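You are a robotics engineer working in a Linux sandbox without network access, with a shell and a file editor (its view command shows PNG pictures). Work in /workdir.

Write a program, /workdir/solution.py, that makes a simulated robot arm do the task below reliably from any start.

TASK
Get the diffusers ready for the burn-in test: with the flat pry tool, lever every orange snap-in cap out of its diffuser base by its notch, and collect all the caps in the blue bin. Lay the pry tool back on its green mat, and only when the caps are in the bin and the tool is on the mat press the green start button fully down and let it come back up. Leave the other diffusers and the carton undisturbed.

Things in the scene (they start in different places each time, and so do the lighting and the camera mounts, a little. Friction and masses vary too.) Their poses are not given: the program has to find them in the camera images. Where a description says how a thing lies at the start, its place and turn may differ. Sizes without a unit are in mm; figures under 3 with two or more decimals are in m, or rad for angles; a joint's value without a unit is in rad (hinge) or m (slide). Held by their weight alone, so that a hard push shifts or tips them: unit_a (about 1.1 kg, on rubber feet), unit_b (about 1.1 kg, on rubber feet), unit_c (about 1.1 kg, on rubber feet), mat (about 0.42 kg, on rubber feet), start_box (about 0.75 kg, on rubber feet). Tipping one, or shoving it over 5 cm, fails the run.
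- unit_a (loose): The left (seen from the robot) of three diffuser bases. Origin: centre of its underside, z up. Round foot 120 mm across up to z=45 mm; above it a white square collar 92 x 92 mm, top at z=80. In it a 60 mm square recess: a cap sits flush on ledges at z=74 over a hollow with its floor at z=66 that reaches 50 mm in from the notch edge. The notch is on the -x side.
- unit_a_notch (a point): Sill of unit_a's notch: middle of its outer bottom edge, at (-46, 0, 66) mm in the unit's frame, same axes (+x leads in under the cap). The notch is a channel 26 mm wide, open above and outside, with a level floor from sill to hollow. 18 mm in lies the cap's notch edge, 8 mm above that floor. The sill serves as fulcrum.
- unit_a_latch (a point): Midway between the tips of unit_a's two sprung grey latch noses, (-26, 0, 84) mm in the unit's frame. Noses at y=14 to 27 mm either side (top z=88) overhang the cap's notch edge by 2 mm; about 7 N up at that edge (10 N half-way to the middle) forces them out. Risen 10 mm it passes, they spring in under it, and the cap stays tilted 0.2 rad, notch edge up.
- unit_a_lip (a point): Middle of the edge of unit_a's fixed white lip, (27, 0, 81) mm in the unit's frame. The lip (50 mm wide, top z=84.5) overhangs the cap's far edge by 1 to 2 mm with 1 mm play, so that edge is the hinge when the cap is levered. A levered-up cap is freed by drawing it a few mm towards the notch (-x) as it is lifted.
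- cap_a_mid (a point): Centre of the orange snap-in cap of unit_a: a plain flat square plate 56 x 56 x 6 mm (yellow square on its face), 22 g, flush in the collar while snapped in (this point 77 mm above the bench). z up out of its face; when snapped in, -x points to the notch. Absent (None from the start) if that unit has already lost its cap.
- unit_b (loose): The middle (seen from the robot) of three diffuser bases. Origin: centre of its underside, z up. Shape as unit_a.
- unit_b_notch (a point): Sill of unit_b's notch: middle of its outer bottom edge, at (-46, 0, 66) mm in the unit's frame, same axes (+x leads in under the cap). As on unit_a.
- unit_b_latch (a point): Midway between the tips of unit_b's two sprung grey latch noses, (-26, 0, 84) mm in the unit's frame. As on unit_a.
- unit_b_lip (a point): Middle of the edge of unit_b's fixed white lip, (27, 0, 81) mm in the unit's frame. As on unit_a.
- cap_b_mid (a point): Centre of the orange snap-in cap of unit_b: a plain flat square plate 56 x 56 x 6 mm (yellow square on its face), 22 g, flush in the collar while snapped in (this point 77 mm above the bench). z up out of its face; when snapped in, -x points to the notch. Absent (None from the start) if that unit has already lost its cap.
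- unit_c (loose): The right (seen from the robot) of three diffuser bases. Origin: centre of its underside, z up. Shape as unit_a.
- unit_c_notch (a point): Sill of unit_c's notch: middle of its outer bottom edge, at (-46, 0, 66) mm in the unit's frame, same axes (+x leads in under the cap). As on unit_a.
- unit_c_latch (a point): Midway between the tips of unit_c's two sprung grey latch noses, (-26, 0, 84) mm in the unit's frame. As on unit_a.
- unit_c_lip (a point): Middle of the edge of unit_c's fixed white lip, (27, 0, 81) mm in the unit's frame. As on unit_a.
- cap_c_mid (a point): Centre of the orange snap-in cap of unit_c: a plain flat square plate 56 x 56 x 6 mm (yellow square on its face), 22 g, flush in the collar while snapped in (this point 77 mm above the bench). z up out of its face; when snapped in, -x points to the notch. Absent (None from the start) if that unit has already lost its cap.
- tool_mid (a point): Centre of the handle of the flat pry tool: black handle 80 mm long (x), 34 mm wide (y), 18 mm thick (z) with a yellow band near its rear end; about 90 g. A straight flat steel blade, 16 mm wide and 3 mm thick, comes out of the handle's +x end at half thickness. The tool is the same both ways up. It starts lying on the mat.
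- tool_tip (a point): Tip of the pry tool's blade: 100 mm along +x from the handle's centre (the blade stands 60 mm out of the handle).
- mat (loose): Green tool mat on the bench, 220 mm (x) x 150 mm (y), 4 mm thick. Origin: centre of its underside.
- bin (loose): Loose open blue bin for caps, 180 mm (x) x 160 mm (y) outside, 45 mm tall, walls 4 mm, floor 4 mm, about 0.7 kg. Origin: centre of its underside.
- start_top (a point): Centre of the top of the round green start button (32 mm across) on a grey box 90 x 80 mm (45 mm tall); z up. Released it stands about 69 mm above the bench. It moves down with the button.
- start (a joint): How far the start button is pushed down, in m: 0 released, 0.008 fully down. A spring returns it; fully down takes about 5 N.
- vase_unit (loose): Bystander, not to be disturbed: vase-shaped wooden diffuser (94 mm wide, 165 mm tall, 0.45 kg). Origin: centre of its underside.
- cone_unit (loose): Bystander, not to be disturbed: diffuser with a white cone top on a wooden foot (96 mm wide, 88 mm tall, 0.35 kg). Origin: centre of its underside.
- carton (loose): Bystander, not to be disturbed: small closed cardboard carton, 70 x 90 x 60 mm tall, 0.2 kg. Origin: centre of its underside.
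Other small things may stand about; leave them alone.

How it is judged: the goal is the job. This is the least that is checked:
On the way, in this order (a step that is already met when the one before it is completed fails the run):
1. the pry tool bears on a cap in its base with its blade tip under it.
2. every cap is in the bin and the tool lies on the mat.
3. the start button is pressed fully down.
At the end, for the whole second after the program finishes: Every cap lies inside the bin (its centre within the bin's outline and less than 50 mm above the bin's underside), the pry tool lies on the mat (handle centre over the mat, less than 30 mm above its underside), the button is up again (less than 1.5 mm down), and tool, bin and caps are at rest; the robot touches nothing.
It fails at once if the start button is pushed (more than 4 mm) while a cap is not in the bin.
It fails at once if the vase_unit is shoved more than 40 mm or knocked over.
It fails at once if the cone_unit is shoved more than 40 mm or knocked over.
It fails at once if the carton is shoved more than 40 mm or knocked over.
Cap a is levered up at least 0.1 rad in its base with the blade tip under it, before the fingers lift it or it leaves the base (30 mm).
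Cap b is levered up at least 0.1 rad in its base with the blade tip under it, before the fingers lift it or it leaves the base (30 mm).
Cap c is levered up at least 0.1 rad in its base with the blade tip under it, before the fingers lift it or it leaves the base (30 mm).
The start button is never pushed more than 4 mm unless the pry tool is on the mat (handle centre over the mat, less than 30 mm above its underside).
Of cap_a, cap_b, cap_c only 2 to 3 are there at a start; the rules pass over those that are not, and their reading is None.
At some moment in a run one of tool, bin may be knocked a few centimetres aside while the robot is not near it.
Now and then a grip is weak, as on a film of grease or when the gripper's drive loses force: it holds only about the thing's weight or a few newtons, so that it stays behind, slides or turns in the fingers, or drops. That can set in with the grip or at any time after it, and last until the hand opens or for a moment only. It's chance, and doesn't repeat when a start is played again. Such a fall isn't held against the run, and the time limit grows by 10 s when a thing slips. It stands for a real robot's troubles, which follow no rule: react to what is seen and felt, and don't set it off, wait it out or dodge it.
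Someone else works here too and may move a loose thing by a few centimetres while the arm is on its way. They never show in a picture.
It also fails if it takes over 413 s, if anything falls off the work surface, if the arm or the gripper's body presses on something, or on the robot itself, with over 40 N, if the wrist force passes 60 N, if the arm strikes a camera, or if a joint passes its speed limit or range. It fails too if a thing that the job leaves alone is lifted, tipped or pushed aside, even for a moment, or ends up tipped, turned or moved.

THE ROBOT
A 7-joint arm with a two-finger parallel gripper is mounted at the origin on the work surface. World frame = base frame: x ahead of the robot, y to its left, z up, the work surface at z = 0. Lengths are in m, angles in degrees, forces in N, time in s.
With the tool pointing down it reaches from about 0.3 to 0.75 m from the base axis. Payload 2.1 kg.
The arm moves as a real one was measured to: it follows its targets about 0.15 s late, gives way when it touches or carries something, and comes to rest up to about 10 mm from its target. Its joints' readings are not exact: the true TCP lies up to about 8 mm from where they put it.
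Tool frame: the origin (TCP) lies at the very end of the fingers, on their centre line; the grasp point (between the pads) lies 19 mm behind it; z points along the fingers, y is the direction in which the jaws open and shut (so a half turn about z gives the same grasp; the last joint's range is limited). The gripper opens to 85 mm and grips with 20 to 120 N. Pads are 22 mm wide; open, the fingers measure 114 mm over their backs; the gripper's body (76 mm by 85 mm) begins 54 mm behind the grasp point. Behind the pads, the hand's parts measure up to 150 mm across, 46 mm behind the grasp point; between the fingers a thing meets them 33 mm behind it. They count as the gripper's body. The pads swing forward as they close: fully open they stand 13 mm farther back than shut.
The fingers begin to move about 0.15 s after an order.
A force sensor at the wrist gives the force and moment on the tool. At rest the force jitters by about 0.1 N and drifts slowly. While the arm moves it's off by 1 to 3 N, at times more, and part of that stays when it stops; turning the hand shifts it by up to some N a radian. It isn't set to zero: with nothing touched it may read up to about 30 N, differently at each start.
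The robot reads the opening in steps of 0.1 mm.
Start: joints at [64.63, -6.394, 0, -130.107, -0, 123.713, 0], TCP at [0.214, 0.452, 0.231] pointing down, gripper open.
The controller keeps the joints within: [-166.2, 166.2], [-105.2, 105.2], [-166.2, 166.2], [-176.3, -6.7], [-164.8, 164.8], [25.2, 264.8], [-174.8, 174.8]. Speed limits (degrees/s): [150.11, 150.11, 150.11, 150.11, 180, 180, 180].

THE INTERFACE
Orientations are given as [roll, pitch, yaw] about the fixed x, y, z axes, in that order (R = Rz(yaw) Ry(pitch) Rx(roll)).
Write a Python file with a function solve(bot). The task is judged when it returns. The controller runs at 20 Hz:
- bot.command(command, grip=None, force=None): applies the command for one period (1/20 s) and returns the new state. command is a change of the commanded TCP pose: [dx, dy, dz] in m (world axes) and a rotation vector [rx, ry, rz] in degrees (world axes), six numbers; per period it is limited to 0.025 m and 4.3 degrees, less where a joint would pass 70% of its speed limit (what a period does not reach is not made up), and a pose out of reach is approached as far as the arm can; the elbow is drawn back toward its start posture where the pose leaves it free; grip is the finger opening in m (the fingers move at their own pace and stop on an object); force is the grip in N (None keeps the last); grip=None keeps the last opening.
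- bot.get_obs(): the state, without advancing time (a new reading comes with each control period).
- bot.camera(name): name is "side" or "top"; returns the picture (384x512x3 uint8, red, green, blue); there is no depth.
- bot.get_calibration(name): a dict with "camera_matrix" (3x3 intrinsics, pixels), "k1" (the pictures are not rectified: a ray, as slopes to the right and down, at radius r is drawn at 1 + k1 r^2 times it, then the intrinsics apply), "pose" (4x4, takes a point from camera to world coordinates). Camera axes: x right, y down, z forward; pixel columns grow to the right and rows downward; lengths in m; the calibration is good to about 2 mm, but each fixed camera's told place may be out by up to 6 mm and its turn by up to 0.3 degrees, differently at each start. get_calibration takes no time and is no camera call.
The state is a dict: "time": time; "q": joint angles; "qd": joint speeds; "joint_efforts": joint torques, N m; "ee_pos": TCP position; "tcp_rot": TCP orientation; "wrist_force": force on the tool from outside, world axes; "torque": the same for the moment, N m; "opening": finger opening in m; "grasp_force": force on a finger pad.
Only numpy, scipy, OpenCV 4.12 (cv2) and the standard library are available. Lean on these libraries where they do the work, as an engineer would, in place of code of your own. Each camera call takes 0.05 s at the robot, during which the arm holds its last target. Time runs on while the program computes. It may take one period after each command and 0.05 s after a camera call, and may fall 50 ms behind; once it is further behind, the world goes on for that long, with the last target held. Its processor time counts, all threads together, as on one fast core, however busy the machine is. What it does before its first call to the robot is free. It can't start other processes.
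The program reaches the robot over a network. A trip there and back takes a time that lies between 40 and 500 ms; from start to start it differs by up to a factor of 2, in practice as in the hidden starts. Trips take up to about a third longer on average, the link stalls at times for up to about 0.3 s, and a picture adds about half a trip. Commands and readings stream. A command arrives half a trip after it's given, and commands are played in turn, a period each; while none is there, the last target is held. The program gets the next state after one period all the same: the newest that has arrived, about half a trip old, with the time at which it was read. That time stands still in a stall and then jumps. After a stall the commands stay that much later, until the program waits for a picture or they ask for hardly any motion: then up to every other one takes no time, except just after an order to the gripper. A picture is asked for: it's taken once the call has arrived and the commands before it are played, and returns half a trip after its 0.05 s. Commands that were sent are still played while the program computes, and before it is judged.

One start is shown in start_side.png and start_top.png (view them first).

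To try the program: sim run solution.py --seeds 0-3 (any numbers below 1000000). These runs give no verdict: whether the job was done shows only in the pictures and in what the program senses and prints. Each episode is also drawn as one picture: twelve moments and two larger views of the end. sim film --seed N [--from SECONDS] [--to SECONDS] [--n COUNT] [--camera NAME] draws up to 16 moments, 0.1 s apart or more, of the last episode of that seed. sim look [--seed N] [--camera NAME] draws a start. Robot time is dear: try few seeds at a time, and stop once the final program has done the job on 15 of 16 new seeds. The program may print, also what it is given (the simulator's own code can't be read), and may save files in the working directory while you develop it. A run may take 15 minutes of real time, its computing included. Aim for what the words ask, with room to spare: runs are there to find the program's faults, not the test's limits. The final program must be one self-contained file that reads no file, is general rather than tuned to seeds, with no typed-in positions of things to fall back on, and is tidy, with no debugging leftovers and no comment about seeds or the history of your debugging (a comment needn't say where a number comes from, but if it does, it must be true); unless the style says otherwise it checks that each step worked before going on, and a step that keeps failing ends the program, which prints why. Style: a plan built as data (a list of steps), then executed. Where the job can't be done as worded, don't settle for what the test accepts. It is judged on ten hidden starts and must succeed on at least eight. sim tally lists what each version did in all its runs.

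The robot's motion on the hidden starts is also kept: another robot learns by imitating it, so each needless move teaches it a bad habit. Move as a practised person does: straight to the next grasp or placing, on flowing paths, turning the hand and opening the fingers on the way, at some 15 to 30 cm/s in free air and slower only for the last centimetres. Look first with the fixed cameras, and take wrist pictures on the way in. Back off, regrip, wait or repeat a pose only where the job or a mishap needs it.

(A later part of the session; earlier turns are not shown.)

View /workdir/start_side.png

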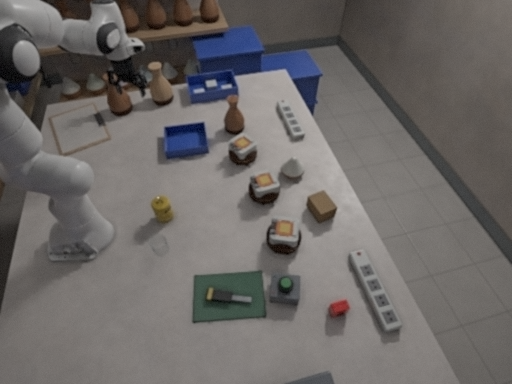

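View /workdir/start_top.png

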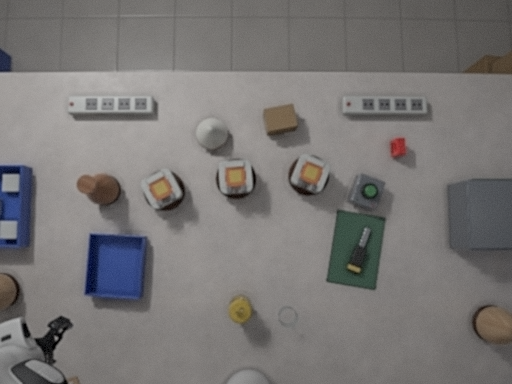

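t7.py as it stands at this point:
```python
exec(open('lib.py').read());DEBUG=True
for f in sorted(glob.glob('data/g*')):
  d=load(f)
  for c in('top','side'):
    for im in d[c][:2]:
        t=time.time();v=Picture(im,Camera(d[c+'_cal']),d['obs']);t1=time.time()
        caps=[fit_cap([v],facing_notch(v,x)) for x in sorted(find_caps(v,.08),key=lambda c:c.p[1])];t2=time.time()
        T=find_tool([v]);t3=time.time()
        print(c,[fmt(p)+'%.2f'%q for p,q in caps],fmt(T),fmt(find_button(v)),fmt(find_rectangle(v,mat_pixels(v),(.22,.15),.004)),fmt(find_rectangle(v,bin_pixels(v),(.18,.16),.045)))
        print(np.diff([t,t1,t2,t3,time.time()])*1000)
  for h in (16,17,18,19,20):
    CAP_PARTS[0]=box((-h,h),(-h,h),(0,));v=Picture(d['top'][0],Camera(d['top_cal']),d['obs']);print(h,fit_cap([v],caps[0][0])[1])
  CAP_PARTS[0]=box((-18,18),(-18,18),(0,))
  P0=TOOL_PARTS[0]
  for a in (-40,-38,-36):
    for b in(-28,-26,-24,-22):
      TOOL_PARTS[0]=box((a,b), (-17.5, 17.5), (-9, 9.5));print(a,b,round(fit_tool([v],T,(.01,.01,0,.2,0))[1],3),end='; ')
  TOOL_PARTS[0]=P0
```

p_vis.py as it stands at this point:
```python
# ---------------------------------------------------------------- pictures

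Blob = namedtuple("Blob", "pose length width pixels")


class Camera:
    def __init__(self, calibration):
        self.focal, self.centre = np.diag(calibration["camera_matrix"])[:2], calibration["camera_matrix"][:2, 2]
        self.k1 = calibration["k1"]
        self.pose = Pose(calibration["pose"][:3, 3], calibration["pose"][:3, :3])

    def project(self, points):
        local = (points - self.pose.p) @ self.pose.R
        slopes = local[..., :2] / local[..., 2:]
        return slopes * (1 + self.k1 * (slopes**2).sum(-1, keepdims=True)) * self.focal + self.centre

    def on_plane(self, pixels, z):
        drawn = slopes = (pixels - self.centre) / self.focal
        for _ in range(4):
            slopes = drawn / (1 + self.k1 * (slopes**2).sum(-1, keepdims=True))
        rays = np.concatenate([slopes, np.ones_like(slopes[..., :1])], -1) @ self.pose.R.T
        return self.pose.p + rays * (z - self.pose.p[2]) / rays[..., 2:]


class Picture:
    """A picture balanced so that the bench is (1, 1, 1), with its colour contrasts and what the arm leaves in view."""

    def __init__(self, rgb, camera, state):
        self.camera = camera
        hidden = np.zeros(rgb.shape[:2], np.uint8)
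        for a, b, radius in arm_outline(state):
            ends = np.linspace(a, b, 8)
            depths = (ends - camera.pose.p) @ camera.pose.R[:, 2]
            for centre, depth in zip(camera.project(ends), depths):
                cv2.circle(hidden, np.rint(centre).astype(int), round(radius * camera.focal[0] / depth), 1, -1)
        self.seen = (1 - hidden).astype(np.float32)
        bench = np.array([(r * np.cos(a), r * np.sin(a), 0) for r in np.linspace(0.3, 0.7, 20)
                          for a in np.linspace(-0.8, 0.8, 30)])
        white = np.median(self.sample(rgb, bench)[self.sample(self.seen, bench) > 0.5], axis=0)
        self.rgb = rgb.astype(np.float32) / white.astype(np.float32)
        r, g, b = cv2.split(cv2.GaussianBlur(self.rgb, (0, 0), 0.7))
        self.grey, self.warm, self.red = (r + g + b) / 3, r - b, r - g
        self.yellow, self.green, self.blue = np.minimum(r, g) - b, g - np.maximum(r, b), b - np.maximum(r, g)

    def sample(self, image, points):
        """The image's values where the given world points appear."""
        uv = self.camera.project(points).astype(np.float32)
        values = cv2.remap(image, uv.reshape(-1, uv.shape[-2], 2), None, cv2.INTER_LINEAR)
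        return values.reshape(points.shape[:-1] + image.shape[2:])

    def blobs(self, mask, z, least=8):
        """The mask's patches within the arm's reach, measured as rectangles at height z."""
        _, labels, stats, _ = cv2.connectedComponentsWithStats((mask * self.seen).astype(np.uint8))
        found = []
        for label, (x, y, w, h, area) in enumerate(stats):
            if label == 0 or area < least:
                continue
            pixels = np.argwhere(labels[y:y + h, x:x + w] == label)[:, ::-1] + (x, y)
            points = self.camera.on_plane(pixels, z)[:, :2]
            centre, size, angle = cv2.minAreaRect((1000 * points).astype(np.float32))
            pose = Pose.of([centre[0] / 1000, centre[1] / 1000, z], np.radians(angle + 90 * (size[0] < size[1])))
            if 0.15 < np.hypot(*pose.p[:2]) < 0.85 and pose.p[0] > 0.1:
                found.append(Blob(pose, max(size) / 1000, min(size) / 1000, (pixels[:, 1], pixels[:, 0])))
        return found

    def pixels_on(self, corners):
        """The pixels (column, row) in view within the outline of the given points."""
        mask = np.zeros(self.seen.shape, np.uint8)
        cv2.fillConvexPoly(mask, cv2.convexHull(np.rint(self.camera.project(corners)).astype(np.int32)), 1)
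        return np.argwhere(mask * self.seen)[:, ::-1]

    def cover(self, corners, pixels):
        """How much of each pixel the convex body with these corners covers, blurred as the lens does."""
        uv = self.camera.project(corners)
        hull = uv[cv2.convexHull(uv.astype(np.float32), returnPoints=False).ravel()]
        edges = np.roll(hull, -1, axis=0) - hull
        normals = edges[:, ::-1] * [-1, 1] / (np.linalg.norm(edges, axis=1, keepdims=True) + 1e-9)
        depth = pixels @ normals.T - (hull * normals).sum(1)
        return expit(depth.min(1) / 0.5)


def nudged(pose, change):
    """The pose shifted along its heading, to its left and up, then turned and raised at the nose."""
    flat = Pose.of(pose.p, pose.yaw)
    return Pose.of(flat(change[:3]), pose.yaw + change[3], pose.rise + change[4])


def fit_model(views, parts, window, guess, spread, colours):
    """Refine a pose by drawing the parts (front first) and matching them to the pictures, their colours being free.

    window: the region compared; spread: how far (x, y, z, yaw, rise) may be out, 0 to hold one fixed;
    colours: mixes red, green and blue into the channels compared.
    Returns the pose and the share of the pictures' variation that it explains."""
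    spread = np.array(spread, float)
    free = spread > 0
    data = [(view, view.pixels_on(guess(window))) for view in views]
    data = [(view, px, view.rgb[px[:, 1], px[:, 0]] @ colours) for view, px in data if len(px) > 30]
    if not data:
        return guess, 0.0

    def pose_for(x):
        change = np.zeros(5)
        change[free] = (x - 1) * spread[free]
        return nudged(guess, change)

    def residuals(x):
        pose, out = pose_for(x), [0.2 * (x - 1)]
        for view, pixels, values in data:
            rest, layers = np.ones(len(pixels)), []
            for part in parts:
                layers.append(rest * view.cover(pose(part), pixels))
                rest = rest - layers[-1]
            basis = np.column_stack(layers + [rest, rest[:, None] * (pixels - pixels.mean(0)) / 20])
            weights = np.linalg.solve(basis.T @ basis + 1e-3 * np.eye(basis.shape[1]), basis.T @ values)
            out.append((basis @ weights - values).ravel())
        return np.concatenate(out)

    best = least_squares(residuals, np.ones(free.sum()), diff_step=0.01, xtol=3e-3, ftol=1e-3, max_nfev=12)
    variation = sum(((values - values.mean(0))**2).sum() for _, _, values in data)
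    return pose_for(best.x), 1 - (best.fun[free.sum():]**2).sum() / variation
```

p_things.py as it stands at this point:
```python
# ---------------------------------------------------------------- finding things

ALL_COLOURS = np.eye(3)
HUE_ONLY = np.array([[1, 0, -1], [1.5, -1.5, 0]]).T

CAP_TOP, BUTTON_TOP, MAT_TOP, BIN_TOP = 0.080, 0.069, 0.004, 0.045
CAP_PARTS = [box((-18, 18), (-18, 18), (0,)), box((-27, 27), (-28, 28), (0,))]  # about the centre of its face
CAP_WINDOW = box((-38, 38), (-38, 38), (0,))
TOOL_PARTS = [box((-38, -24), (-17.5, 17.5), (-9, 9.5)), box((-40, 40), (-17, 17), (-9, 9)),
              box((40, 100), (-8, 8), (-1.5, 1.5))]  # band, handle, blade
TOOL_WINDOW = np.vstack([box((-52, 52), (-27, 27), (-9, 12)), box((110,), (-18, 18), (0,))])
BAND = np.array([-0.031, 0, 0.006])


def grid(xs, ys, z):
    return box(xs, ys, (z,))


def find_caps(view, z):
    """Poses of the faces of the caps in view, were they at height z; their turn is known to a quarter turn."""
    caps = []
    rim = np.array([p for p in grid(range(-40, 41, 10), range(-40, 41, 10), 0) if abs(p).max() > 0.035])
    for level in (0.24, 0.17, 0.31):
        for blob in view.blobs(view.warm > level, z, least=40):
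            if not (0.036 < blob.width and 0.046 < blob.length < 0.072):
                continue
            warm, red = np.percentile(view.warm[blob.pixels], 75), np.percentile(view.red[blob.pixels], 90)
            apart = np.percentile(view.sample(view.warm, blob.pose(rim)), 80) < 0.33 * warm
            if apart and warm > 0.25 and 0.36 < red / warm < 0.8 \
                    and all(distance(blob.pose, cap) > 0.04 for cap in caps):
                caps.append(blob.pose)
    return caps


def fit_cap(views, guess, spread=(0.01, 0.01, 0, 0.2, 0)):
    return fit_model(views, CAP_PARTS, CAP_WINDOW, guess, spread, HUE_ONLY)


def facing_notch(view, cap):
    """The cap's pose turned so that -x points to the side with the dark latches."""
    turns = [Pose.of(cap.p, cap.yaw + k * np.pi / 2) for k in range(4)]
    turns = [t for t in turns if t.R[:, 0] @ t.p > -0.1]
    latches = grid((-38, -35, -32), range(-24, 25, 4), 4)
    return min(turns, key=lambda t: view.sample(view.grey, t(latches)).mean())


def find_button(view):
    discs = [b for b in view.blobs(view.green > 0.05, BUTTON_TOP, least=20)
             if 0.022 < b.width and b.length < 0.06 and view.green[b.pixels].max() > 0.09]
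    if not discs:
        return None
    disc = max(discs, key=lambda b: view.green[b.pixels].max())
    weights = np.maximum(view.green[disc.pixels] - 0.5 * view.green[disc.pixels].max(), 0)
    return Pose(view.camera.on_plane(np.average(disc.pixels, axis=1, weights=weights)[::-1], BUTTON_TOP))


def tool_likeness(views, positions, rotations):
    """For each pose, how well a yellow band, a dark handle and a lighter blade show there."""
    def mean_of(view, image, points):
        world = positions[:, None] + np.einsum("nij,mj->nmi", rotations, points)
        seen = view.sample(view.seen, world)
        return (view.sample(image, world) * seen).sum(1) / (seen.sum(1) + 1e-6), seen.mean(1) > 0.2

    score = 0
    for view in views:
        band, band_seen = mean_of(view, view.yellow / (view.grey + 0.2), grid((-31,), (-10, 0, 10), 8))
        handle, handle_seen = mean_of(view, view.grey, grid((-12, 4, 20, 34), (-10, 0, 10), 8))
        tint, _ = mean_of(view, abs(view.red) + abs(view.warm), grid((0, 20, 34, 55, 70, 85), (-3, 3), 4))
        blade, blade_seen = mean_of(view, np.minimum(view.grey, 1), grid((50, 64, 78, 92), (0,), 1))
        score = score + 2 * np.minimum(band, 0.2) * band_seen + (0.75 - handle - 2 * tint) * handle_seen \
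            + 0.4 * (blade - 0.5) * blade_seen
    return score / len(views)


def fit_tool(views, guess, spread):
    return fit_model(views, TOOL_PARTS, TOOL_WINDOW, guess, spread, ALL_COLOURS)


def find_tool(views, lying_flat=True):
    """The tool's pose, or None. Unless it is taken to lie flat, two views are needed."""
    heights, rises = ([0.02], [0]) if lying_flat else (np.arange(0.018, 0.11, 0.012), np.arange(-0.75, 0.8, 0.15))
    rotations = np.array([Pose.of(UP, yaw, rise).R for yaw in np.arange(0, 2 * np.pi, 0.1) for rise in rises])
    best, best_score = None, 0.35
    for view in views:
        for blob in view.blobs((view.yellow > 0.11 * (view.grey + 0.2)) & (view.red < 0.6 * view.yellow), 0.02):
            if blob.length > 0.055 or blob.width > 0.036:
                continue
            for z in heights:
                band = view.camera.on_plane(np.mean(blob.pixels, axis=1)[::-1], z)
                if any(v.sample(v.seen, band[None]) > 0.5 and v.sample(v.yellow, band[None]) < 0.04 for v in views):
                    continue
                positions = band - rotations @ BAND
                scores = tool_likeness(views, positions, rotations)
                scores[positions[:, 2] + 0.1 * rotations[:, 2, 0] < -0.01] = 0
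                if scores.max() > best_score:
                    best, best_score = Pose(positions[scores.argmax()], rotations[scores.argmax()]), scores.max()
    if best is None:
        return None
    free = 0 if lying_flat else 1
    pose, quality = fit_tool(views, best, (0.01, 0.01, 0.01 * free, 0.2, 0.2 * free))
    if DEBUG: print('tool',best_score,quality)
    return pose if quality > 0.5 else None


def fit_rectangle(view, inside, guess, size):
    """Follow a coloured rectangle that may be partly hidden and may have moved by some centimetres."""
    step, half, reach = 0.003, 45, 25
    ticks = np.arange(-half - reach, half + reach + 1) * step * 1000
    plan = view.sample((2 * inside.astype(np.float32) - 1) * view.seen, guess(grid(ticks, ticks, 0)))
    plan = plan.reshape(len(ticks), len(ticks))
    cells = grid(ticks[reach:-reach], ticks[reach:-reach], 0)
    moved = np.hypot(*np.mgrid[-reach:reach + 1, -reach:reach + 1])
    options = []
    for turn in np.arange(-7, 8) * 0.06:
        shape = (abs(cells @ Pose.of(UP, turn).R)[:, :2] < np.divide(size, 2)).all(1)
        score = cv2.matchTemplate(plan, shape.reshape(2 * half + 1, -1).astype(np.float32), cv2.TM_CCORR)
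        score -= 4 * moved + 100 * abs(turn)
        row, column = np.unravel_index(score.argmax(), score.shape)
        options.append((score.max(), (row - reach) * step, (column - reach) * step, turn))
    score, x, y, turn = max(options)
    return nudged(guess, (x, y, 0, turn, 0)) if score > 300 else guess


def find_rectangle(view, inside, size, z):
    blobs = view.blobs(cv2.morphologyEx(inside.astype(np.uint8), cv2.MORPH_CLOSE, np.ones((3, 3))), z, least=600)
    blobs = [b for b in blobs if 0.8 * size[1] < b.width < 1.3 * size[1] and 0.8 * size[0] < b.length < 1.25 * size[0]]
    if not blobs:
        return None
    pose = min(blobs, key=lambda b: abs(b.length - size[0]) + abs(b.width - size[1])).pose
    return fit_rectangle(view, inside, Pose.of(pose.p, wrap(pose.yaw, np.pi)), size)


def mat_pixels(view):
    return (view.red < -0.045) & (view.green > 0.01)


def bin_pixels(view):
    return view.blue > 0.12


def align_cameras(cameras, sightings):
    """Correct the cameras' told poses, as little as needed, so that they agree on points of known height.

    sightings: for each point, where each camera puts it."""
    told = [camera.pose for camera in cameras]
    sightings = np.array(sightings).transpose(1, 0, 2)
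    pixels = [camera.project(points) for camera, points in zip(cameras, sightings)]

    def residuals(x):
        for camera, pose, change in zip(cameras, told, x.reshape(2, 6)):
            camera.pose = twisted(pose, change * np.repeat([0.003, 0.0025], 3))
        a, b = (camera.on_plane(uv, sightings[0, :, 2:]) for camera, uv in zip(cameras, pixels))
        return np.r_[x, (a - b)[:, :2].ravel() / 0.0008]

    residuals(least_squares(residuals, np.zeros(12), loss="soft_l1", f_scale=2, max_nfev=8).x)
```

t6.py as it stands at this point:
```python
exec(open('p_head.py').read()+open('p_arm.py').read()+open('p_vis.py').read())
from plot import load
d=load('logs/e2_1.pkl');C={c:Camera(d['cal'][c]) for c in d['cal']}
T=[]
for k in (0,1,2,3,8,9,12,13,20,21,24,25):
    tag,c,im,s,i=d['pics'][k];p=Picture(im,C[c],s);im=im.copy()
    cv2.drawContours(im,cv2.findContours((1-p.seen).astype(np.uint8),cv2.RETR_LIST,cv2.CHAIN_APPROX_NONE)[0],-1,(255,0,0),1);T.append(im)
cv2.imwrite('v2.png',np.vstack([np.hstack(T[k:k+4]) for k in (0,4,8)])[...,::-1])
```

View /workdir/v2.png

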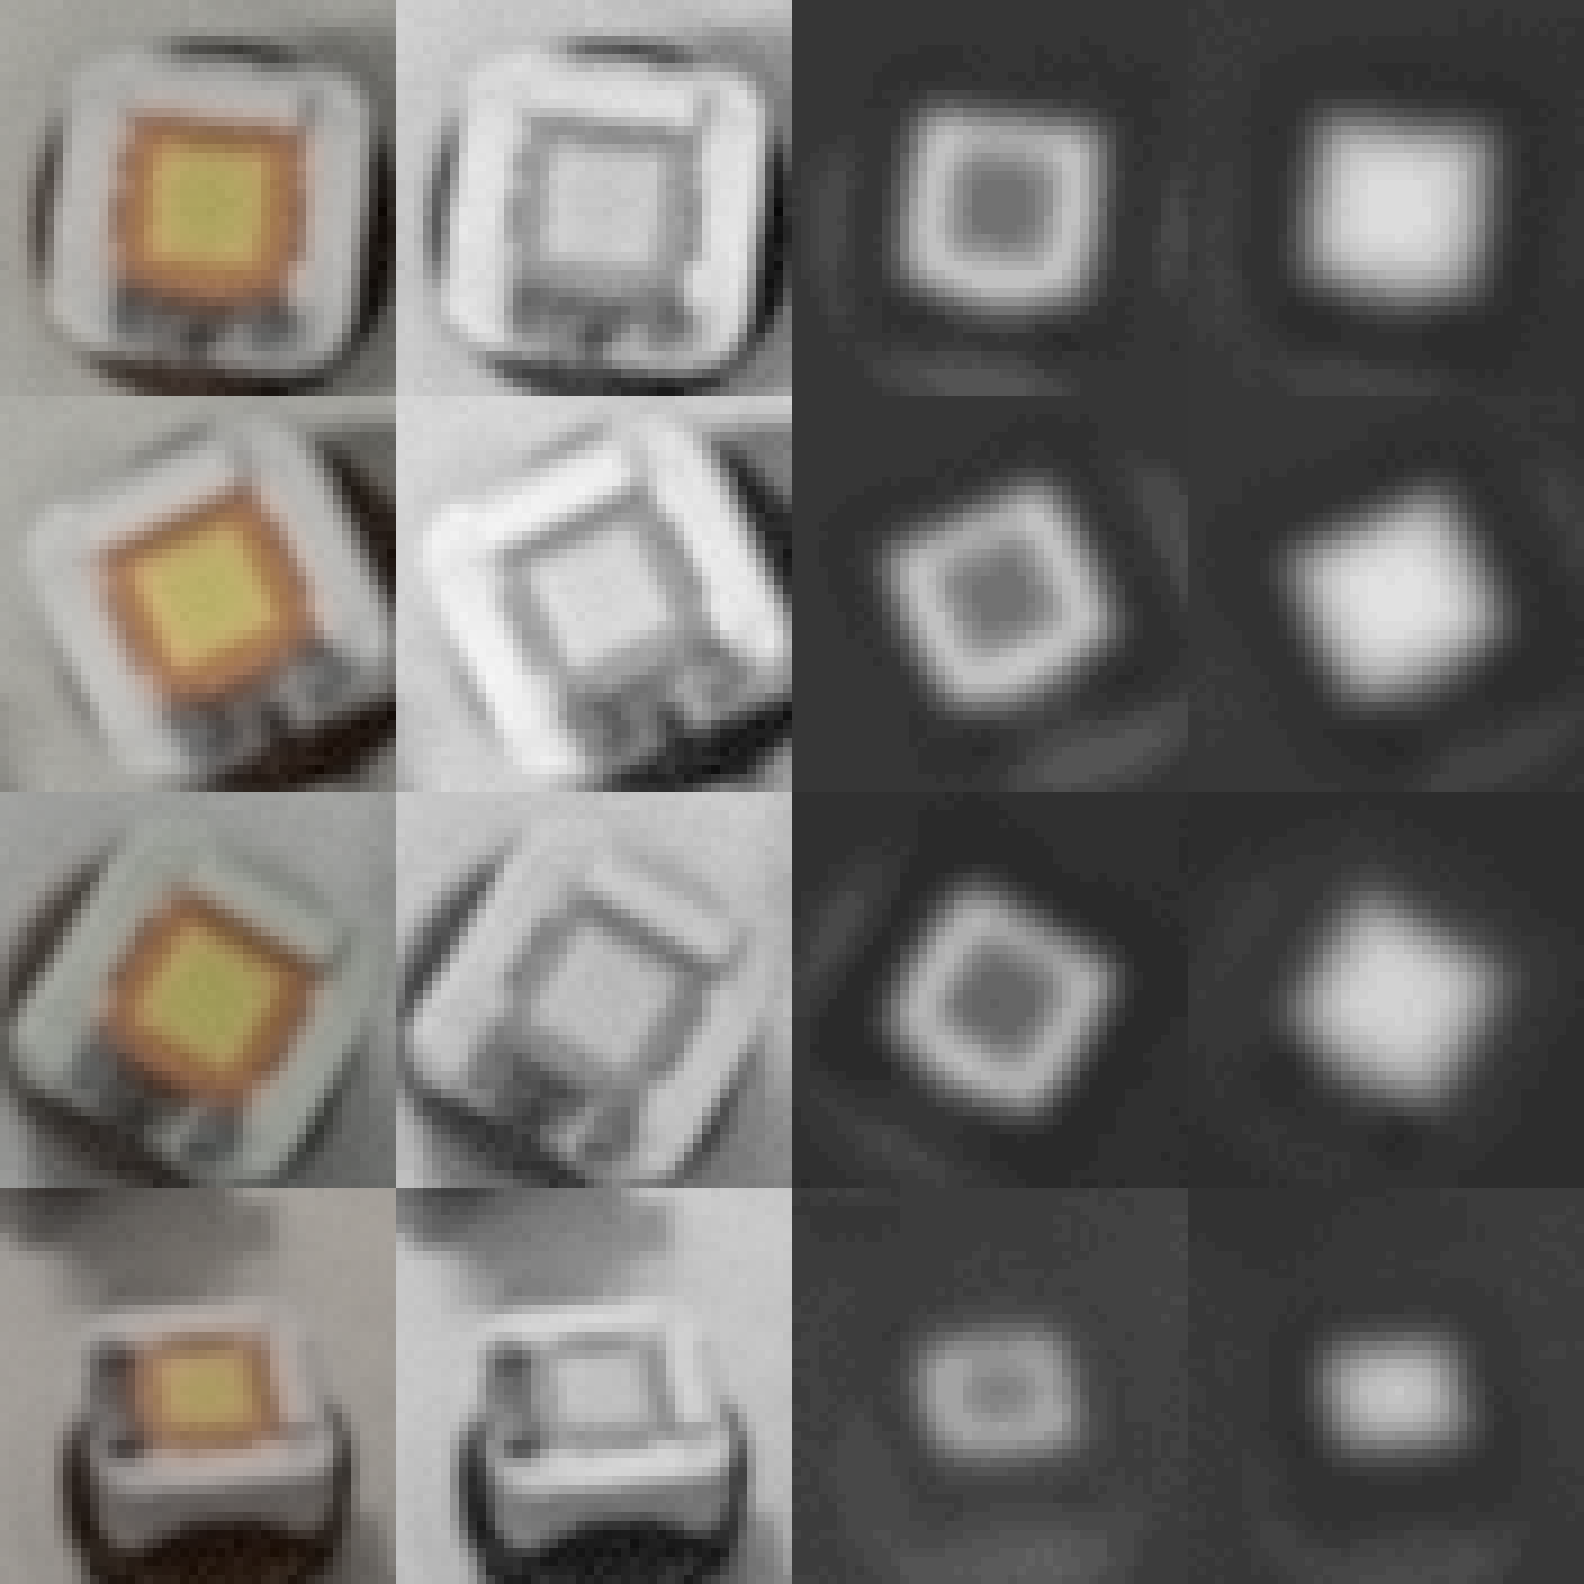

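```bash
cd /workdir; python3 - <<'E'
s=open('p_vis.py').read()
s=s.replace('''        """How much of each pixel the convex body with these corners covers, blurred as the lens does."""''','''        """How much of each pixel the convex body with these corners covers, in brightness and in colour."""''')
s=s.replace("        return expit(depth.min(1) / 0.5)","        return ndtr(depth / BLUR[:, None, None]).prod(-1)")
s=s.replace('''Blob = namedtuple("Blob", "pose length width pixels")''','''Blob = namedtuple("Blob", "pose length width pixels")
BLUR = np.array([0.7, 1.3])  # pixels, of brightness and of colour
BRIGHTNESS_AND_COLOUR = np.array([[0.3, 0.59, 0.11], [1.4, -1.18, -0.22], [-0.4, -0.79, 1.19]]).T''')
s=s.replace("guess, spread, colours):","guess, spread):").replace(''';
    colours: mixes red, green and blue into the channels compared.''','.').replace("@ colours)","@ BRIGHTNESS_AND_COLOUR)")
old=s[s.index("            rest, layers = np.ones"):s.index("        return np.concatenate(out)")]
s=s.replace(old,'''            rest, layers = np.ones((2, len(pixels))), []
            for part in parts:
                layers.append(rest * view.cover(pose(part), pixels))
                rest = rest - layers[-1]
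            layers += [rest] + [rest * ramp for ramp in (pixels - pixels.mean(0)).T / 20]
            for basis, channels in zip(np.stack(layers, -1), (values[:, :1], values[:, 1:])):
                colours = np.linalg.solve(basis.T @ basis + 1e-3 * np.eye(len(layers)), basis.T @ channels)
                out.append((basis @ colours - channels).ravel())
''')
open('p_vis.py','w').write(s)
s=open('p_head.py').read().replace('expit','ndtr');open('p_head.py','w').write(s)
s=open('p_things.py').read()
s=s.replace('''ALL_COLOURS = np.eye(3)
HUE_ONLY = np.array([[1, 0, -1], [1.5, -1.5, 0]]).T

''','').replace(', HUE_ONLY)',')').replace(', ALL_COLOURS)',')')
s=s.replace('''box((-27, 27), (-28, 28), (0,))]  # about the centre of its face''','''box((-27, 27), (-28, 28), (0,)),
             box((-48, -27), (-28, 28), (0,))]  # yellow square, face and latches, about the centre of the face''')
s=s.replace("box((-38, -24), (-17.5","box((-36, -25), (-17.5")
open('p_things.py','w').write(s)
E
cat > t7.py <<'E'
exec(open('lib.py').read())
V=[]
for f in sorted(glob.glob('data/g*')):
  d=load(f)
  for c in('top','side'):
        im=d[c][0]
        t=time.time();v=Picture(im,Camera(d[c+'_cal']),d['obs']);t1=time.time()
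        caps=[fit_cap([v],facing_notch(v,x)) for x in sorted(find_caps(v,.08),key=lambda c:c.p[1])];t2=time.time()
        T=find_tool([v]);t3=time.time()
        print(c,[fmt(p)+'%.2f'%q for p,q in caps],fmt(T));V+=[(v,p) for p,q in caps]
sc=lambda:np.mean([fit_cap([v],p)[1] for v,p in V])
for b in ((.5,1.3),(.6,1.3),(.7,1.3),(.8,1.3),(.9,1.3),(.7,1.1),(.7,1.5),(.7,1.7)):
    BLUR[:]=b;print(b,sc())
BLUR[:]=.7,1.4
for h in (16,17,18,19,20):
    CAP_PARTS[0]=box((-h,h),(-h,h),(0,));print(h,sc())
CAP_PARTS[0]=box((-18,18),(-18,18),(0,))
for a,b,h in ((-27,27,28),(-27,25,28),(-27,26,28),(-27,28,28),(-26,27,28),(-28,27,28),(-27,27,27),(-27,27,29),(-27,27,30)):
    CAP_PARTS[1]=box((a,b),(-h,h),(0,));print(a,b,h,sc())
E
python3 t7.py
```

```text
top ['(595.9 -175.4 80.0 | -3.2 0.0)0.94', '(605.2 19.4 80.0 | -4.3 0.0)0.94', '(595.1 272.4 80.0 | 26.9 0.0)0.94'] (400.1 -312.0 14.0 | 24.6 0.0)
side ['(589.2 -176.9 80.0 | -3.3 0.0)0.94', '(598.1 17.9 80.0 | -5.1 0.0)0.92', '(587.3 271.2 80.0 | 25.8 0.0)0.93'] (394.8 -310.6 14.0 | 23.7 0.0)
top ['(573.6 -221.2 80.0 | -30.4 0.0)0.93', '(673.7 58.7 80.0 | -7.7 0.0)0.94'] (407.5 -413.8 14.0 | 10.2 0.0)
side ['(577.2 -234.0 80.0 | -30.6 0.0)0.93', '(678.1 44.6 80.0 | -8.1 0.0)0.95'] (412.1 -425.4 14.0 | 8.7 0.0)
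(0.5, 1.3) 0.9365718251043555
(0.6, 1.3) 0.9389506643204477
(0.7, 1.3) 0.9405370772786175
(0.8, 1.3) 0.9414115803276741
(0.9, 1.3) 0.9416627745560577
(0.7, 1.1) 0.9347332302414875
(0.7, 1.5) 0.9448948228772543
(0.7, 1.7) 0.9479500531763284
16 0.938343455950093
17 0.9422290690210493
18 0.9428873739178248
19 0.9402678637153373
20 0.9347315066117681
-27 27 28 0.9428873739178248
-27 25 28 0.9388134861083215
-27 26 28 0.9420450230049155
-27 28 28 0.941343354906885
-26 27 28 0.9393473503490432
-28 27 28 0.9442933984007809
-27 27 27 0.9388689778168778
-27 27 29 0.9412543276372727
-27 27 30 0.9339609180141109
```

```bash
cd /workdir; sed -i 's/BLUR = np.array(\[0.7, 1.3\])/BLUR = np.array([0.8, 1.8])/' p_vis.py; sed -i 's/box((-27, 27), (-28, 28), (0,)),/box((-28, 27), (-28, 28), (0,)),/; s/box((-48, -27)/box((-48, -28)/' p_things.py
cat > t9.py <<'E'
exec(open('lib.py').read())
d=load('logs/e2_1.pkl');C={c:Camera(d['cal'][c]) for c in d['cal']}
V=[Picture(im,C[c],s) for tag,c,im,s,i in d['pics']]
def feats(v):
    caps=[fit_cap([v],facing_notch(v,x))[0] for x in sorted(find_caps(v,.08),key=lambda c:c.p[1])]
    return caps+[find_tool([v]),find_button(v)]
a,b=feats(V[0]),feats(V[1]);old=a
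t=time.time();align_cameras([C['top'],C['side']],[(x.p,y.p) for x,y in zip(a,b)]);print(time.time()-t)
a,b=feats(V[0]),feats(V[1])
for x,y,o in zip(a,b,old):print(fmt(x),fmt(y),fmt(o))
print(d['truth'])
def hand(s): return Pose(s['ee_pos'],Rotation.from_euler('xyz',s['tcp_rot'],degrees=True).as_matrix())
hold=Pose([0,0,0],Pose.of(UP,np.radians(24)).R)
s=d['pics'][4][3];h=hand(s);hold=Pose.of([.4014,-.3104,.013],h.yaw).inv()@h;hold.p[1]=0;print(fmt(hold))
for k in range(8,len(V),2):
    tag,c,im,s,i=d['pics'][k];T=hand(s)@hold.inv()
    n=int(np.argmin([distance(T,x) for x in a[:3]]));cap=a[n]
    print(tag,i,'robot tip',fmt(Pose.of(old[n].p*[1,1,0],cap.yaw).inv()@T@Pose([.1,0,0])))
    print('   cap top',fmt(cap.inv()@fit_cap([V[k]],cap)[0]),'side tilt',fmt(cap.inv()@fit_cap([V[k+1]],cap,(.003,.001,.005,.02,.2))[0]),'both',fmt(cap.inv()@fit_cap(V[k:k+2],cap,(.01,.01,.005,.1,.2))[0]))
    if tag in('hover','end'):
      for vs,sp in(([V[k]],(.01,.01,0,0,0)),([V[k+1]],(.01,.01,0,0,.1)),(V[k:k+2],(.01,.01,.003,0,.1))):
        t=time.time();p,q=fit_tool(vs,T,sp);print('   tool',fmt(Pose.of(cap.p*[1,1,0],cap.yaw).inv()@p@Pose([.1,0,0])),round(q,2),round(time.time()-t,3))
E
python3 t9.py
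```

```text
0.02463221549987793
(593.3 -172.6 80.0 | -3.0 0.0) (593.5 -173.9 80.0 | -3.4 0.0) (596.1 -175.4 80.0 | -3.1 0.0)
(602.5 21.8 80.0 | -4.2 0.0) (602.8 22.0 80.0 | -5.2 0.0) (605.5 19.4 80.0 | -4.2 0.0)
(592.2 274.3 80.0 | 27.0 0.0) (591.8 276.7 80.0 | 19.9 0.0) (595.3 272.5 80.0 | 26.9 0.0)
(398.0 -308.9 14.0 | 24.6 0.0) (397.8 -308.1 14.0 | 23.6 0.0) (400.1 -311.9 14.0 | 24.6 0.0)
(533.5 436.4 69.0 | 0.0 0.0) (533.4 434.5 69.0 | 0.0 0.0) (536.6 434.9 69.0 | 0.0 0.0)
[(0, np.float64(-0.0017614728704116317), np.float64(0.0672553331441397)), (1, np.float64(0.0019805412446194832), np.float64(0.06723393786062627)), (2, np.float64(-0.0001642277106255214), np.float64(0.06777984406531498))]
(-2.0 0.0 -3.7 | 0.0 12.5)
hover 211 robot tip (-41.7 2.4 96.9 | 3.3 -2.4)
   cap top (-0.0 0.0 0.0 | -0.3 0.0) side tilt (0.6 -0.2 -1.9 | 0.0 -2.1) both (0.5 -0.2 -2.0 | -0.2 -2.9)
   tool (-44.8 6.0 96.9 | 3.3 -2.4) 0.67 0.036
   tool (-44.7 4.8 97.1 | 3.3 -2.3) 0.66 0.041
   tool (-44.7 5.8 94.5 | 3.3 -2.8) 0.67 0.087
in 296 robot tip (-35.1 0.2 67.8 | 2.6 -2.0)
   cap top (-0.0 0.0 0.0 | -0.2 0.0) side tilt (0.6 -0.1 -1.9 | 0.1 -1.8) both (0.4 -0.2 -2.0 | -0.1 -2.7)
levered 519 robot tip (-2.7 -1.0 83.2 | 3.6 20.8)
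   cap top (0.7 0.7 0.0 | -1.2 0.0) side tilt (0.6 0.0 1.7 | 0.4 -8.0) both (1.1 0.9 0.2 | -1.0 -10.7)
hover 596 robot tip (-41.8 -0.5 95.7 | 5.6 -2.6)
   cap top (-0.0 0.0 0.0 | -0.5 0.0) side tilt (0.3 0.0 0.3 | -0.1 -1.4) both (0.1 0.1 -0.0 | -0.2 -2.7)
   tool (-44.6 1.5 95.7 | 5.6 -2.6) 0.5 0.029
   tool (-43.9 1.9 95.5 | 5.6 -2.7) 0.64 0.041
   tool (-44.0 2.2 94.6 | 5.6 -2.9) 0.58 0.081
in 680 robot tip (-34.6 -2.3 67.7 | 5.1 -2.0)
   cap top (-0.1 0.1 0.0 | -0.5 0.0) side tilt (0.2 0.0 0.3 | -0.1 -1.4) both (0.0 0.1 -0.0 | -0.3 -2.5)
levered 894 robot tip (-2.2 1.8 84.1 | 4.4 20.6)
   cap top (0.8 -1.0 0.0 | -1.5 0.0) side tilt (0.5 -0.0 1.2 | 0.4 -7.3) both (1.0 -1.2 3.4 | -0.9 -16.1)
hover 970 robot tip (-39.3 0.1 96.9 | -0.2 -1.6)
   cap top (0.0 0.1 0.0 | -0.3 0.0) side tilt (-0.1 0.1 2.4 | 0.2 2.1) both (-0.5 -0.4 2.9 | 0.0 -0.9)
   tool (-41.7 2.1 96.9 | -0.2 -1.6) 0.48 0.015
   tool (-42.9 2.9 97.4 | -0.2 -1.3) 0.62 0.029
   tool (-42.7 2.2 98.3 | -0.2 -1.1) 0.57 0.047
in 1051 robot tip (-34.8 1.8 68.4 | -0.0 -2.1)
   cap top (0.0 0.0 0.0 | -0.2 0.0) side tilt (0.3 0.1 2.8 | -0.6 -0.0) both (-0.6 -0.6 3.3 | -0.1 -1.8)
levered 1245 robot tip (-5.1 3.1 84.0 | 0.9 20.4)
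   cap top (1.1 1.7 0.0 | 1.4 0.0) side tilt (1.5 0.0 4.3 | 1.1 -4.1) both (1.2 1.1 3.3 | 3.4 -9.9)
end 1292 robot tip (-63.6 2.0 103.3 | 0.8 -2.4)
   cap top (0.6 1.4 0.0 | 0.8 0.0) side tilt (0.9 0.1 4.0 | 0.5 -2.3) both (0.4 0.8 3.6 | 2.1 -6.3)
   tool (-65.9 8.1 103.3 | 0.8 -2.4) 0.49 0.04
   tool (-68.1 3.7 104.6 | 0.8 -1.6) 0.65 0.033
   tool (-65.6 7.2 101.1 | 0.8 -1.4) 0.59 0.071
```

```bash
cd /workdir; cat > t10.py <<'E'
exec(open('lib.py').read())
d=load('logs/e2_1.pkl');C={c:Camera(d['cal'][c]) for c in d['cal']}
rows=[]
for P,ks in(((.595,-.175),(0,12,26)),((.604,.02),(0,18,26)),((.594,.272),(0,24,26))):
  r=[]
  for o,c in enumerate(('top','side')):
    for k in ks:
      u,v=C[c].project(np.array([*P,.08])).astype(int);h=24 if c=='top' else 20
      r.append(cv2.resize(d['pics'][k+o][2][v-h:v+h,u-h:u+h],(320,320),interpolation=cv2.INTER_CUBIC))
  rows.append(np.hstack(r))
cv2.imwrite('v2.png',np.vstack(rows)[...,::-1])
E
python3 t10.py; python3 plot.py logs/e2_1.pkl 790 930
```

View /workdir/v2.png

View /workdir/v.png

```text
[(80, 'above'), (126, 'touch'), (152, 'closed'), (178, 'lifted'), (211, 'hover'), (273, 'touch'), (324, 'wall'), (393, 'wall'), (428, 'slide'), (460, 'lever'), (519, 'top'), (596, 'hover'), (657, 'touch'), (711, 'wall'), (770, 'wall'), (803, 'slide'), (835, 'lever'), (894, 'top'), (970, 'hover'), (1029, 'touch'), (1069, 'wall'), (1122, 'wall'), (1154, 'slide'), (1186, 'lever'), (1245, 'top')]
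```

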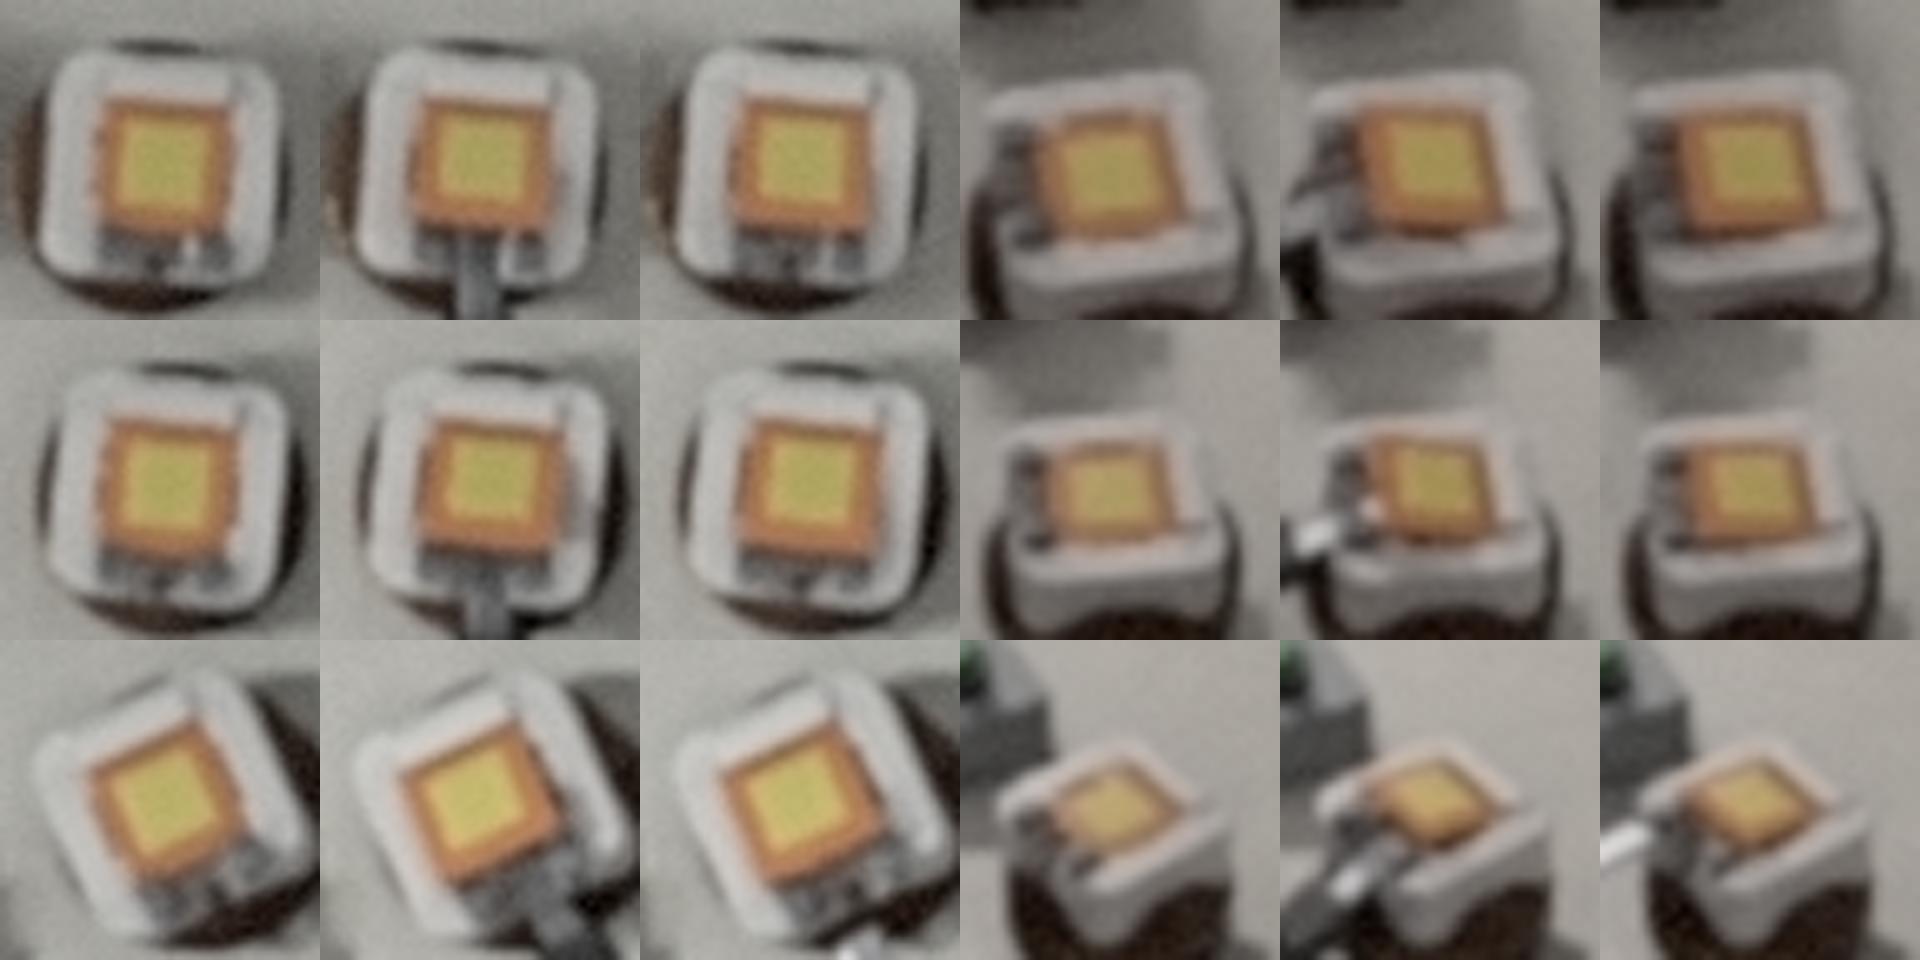

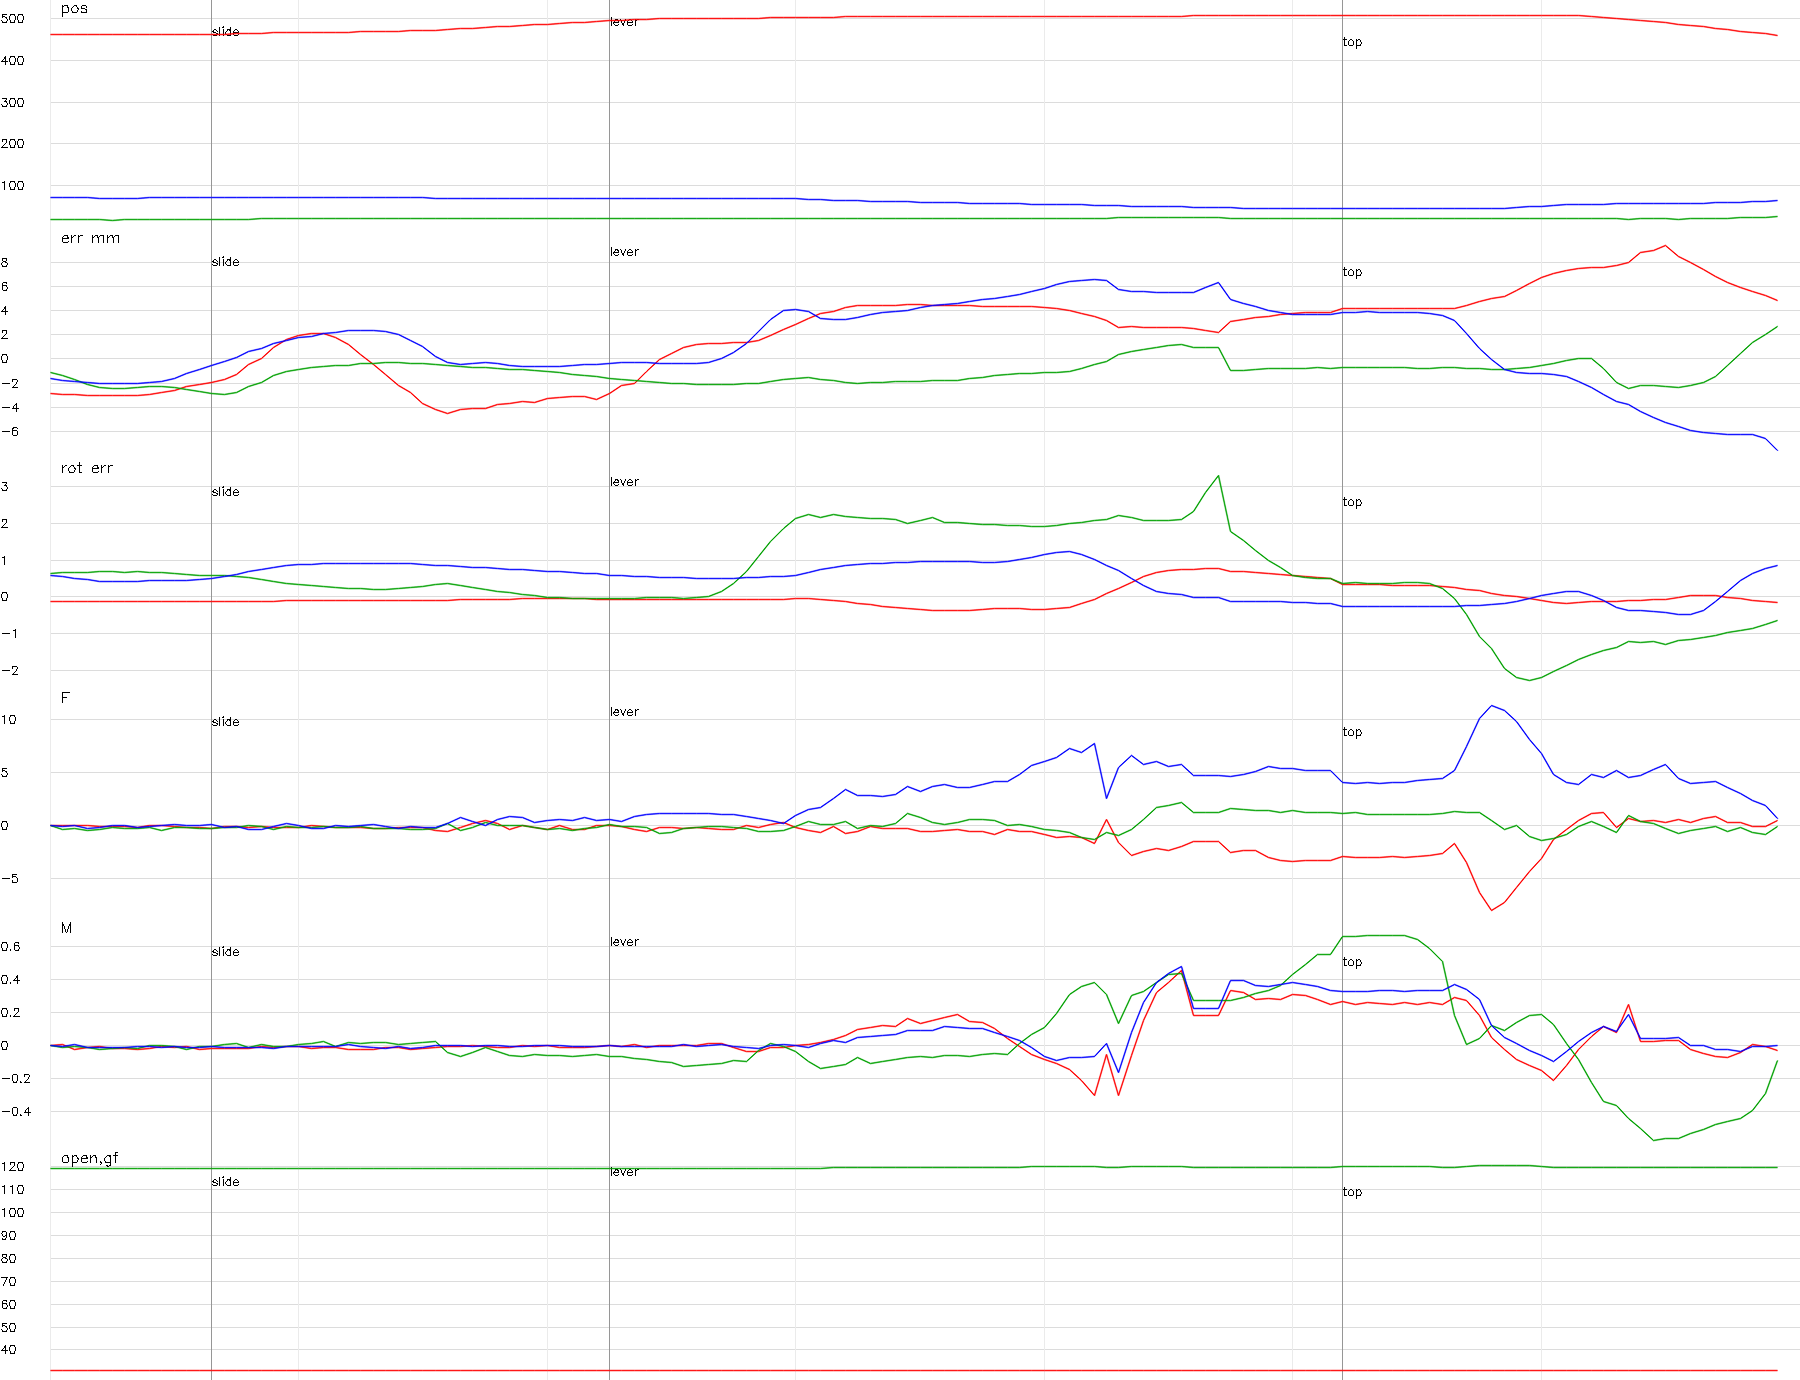

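```bash
cd /workdir; cat > t11.py <<'E'
exec(open('t9.py').read().split("print(d['truth'])")[0])
def hinged(cap,a): return cap@Pose.of([.028,0,-.006],0,-a)@Pose([-.028,0,.006])
Y,F,L=CAP_PARTS;B=box((-28,27),(-28,28),(-6,0))
for name,parts,win in(('box',[Y,F,B,L],CAP_WINDOW),('yellow',[Y],box((-24,24),(-24,24),(0,))),('y26',[Y,F,B],box((-26,26),(-28,28),(0,)))):
  print(name)
  for n in range(3):
    flat,_=fit_model([V[1]],parts,win,a[n],(.005,.005,0,0,0));out=[]
    for k in range(9,len(V),2):
        p,q=fit_model([V[k]],parts,win,hinged(flat,.12),(.003,0,.006,0,.2))
        out.append('%s %.2f/%.2f q%.2f'%(d['pics'][k][0][:3],(p.p[2]-flat.p[2])/.028,-p.rise,q))
    print(n,' | '.join(out))
E
python3 t11.py | tail -12
```

```text
box
0 hov -0.01/0.04 q0.94 | in -0.01/0.04 q0.94 | lev 0.18/0.18 q0.91 | hov 0.14/0.10 q0.92 | in 0.13/0.09 q0.92 | lev 0.14/0.09 q0.92 | hov 0.14/0.13 q0.93 | in 0.14/0.11 q0.93 | lev 0.14/0.09 q0.92 | end 0.14/0.11 q0.93
1 hov -0.01/0.04 q0.93 | in -0.00/0.03 q0.93 | lev -0.00/0.04 q0.93 | hov -0.00/0.04 q0.93 | in -0.00/0.04 q0.93 | lev 0.11/0.16 q0.86 | hov 0.04/0.10 q0.92 | in 0.04/0.10 q0.92 | lev 0.04/0.10 q0.92 | end 0.05/0.09 q0.92
2 hov -0.03/-0.03 q0.92 | in -0.03/-0.02 q0.92 | lev -0.03/-0.02 q0.92 | hov -0.03/-0.02 q0.92 | in -0.03/-0.02 q0.92 | lev -0.03/-0.03 q0.92 | hov -0.03/-0.02 q0.93 | in -0.03/-0.02 q0.92 | lev 0.17/0.15 q0.83 | end 0.14/0.11 q0.86
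yellow
0 hov -0.00/0.06 q0.86 | in 0.00/0.06 q0.86 | lev 0.26/0.24 q0.84 | hov 0.21/0.18 q0.88 | in 0.20/0.19 q0.88 | lev 0.21/0.19 q0.88 | hov 0.20/0.18 q0.88 | in 0.21/0.18 q0.88 | lev 0.21/0.20 q0.88 | end 0.21/0.19 q0.89
1 hov -0.01/0.07 q0.87 | in -0.00/0.06 q0.88 | lev -0.00/0.06 q0.88 | hov 0.00/0.06 q0.88 | in 0.00/0.06 q0.88 | lev 0.16/0.24 q0.82 | hov 0.11/0.16 q0.87 | in 0.11/0.14 q0.87 | lev 0.11/0.14 q0.86 | end 0.11/0.15 q0.87
2 hov -0.02/0.01 q0.87 | in -0.02/0.01 q0.88 | lev -0.02/0.00 q0.88 | hov -0.02/0.01 q0.88 | in -0.01/0.01 q0.88 | lev -0.02/0.01 q0.88 | hov -0.02/0.00 q0.88 | in -0.02/0.00 q0.88 | lev 0.23/0.16 q0.89 | end 0.19/0.14 q0.88
y26
0 hov -0.00/0.05 q0.94 | in 0.00/0.05 q0.94 | lev 0.27/0.32 q0.90 | hov 0.23/0.23 q0.89 | in 0.23/0.23 q0.89 | lev 0.23/0.24 q0.89 | hov 0.21/0.25 q0.90 | in 0.22/0.24 q0.91 | lev 0.23/0.23 q0.90 | end 0.23/0.24 q0.90
1 hov 0.01/0.05 q0.94 | in 0.01/0.05 q0.94 | lev 0.01/0.05 q0.94 | hov 0.01/0.05 q0.94 | in 0.01/0.05 q0.94 | lev 0.23/0.21 q0.84 | hov 0.07/0.17 q0.88 | in 0.07/0.17 q0.88 | lev 0.06/0.17 q0.88 | end 0.07/0.17 q0.88
2 hov -0.04/-0.01 q0.90 | in -0.04/-0.01 q0.90 | lev -0.04/-0.01 q0.90 | hov -0.04/-0.01 q0.90 | in -0.04/-0.01 q0.90 | lev -0.05/-0.01 q0.90 | hov -0.04/-0.01 q0.91 | in -0.04/-0.01 q0.90 | lev 0.33/0.24 q0.86 | end 0.26/0.16 q0.85
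```

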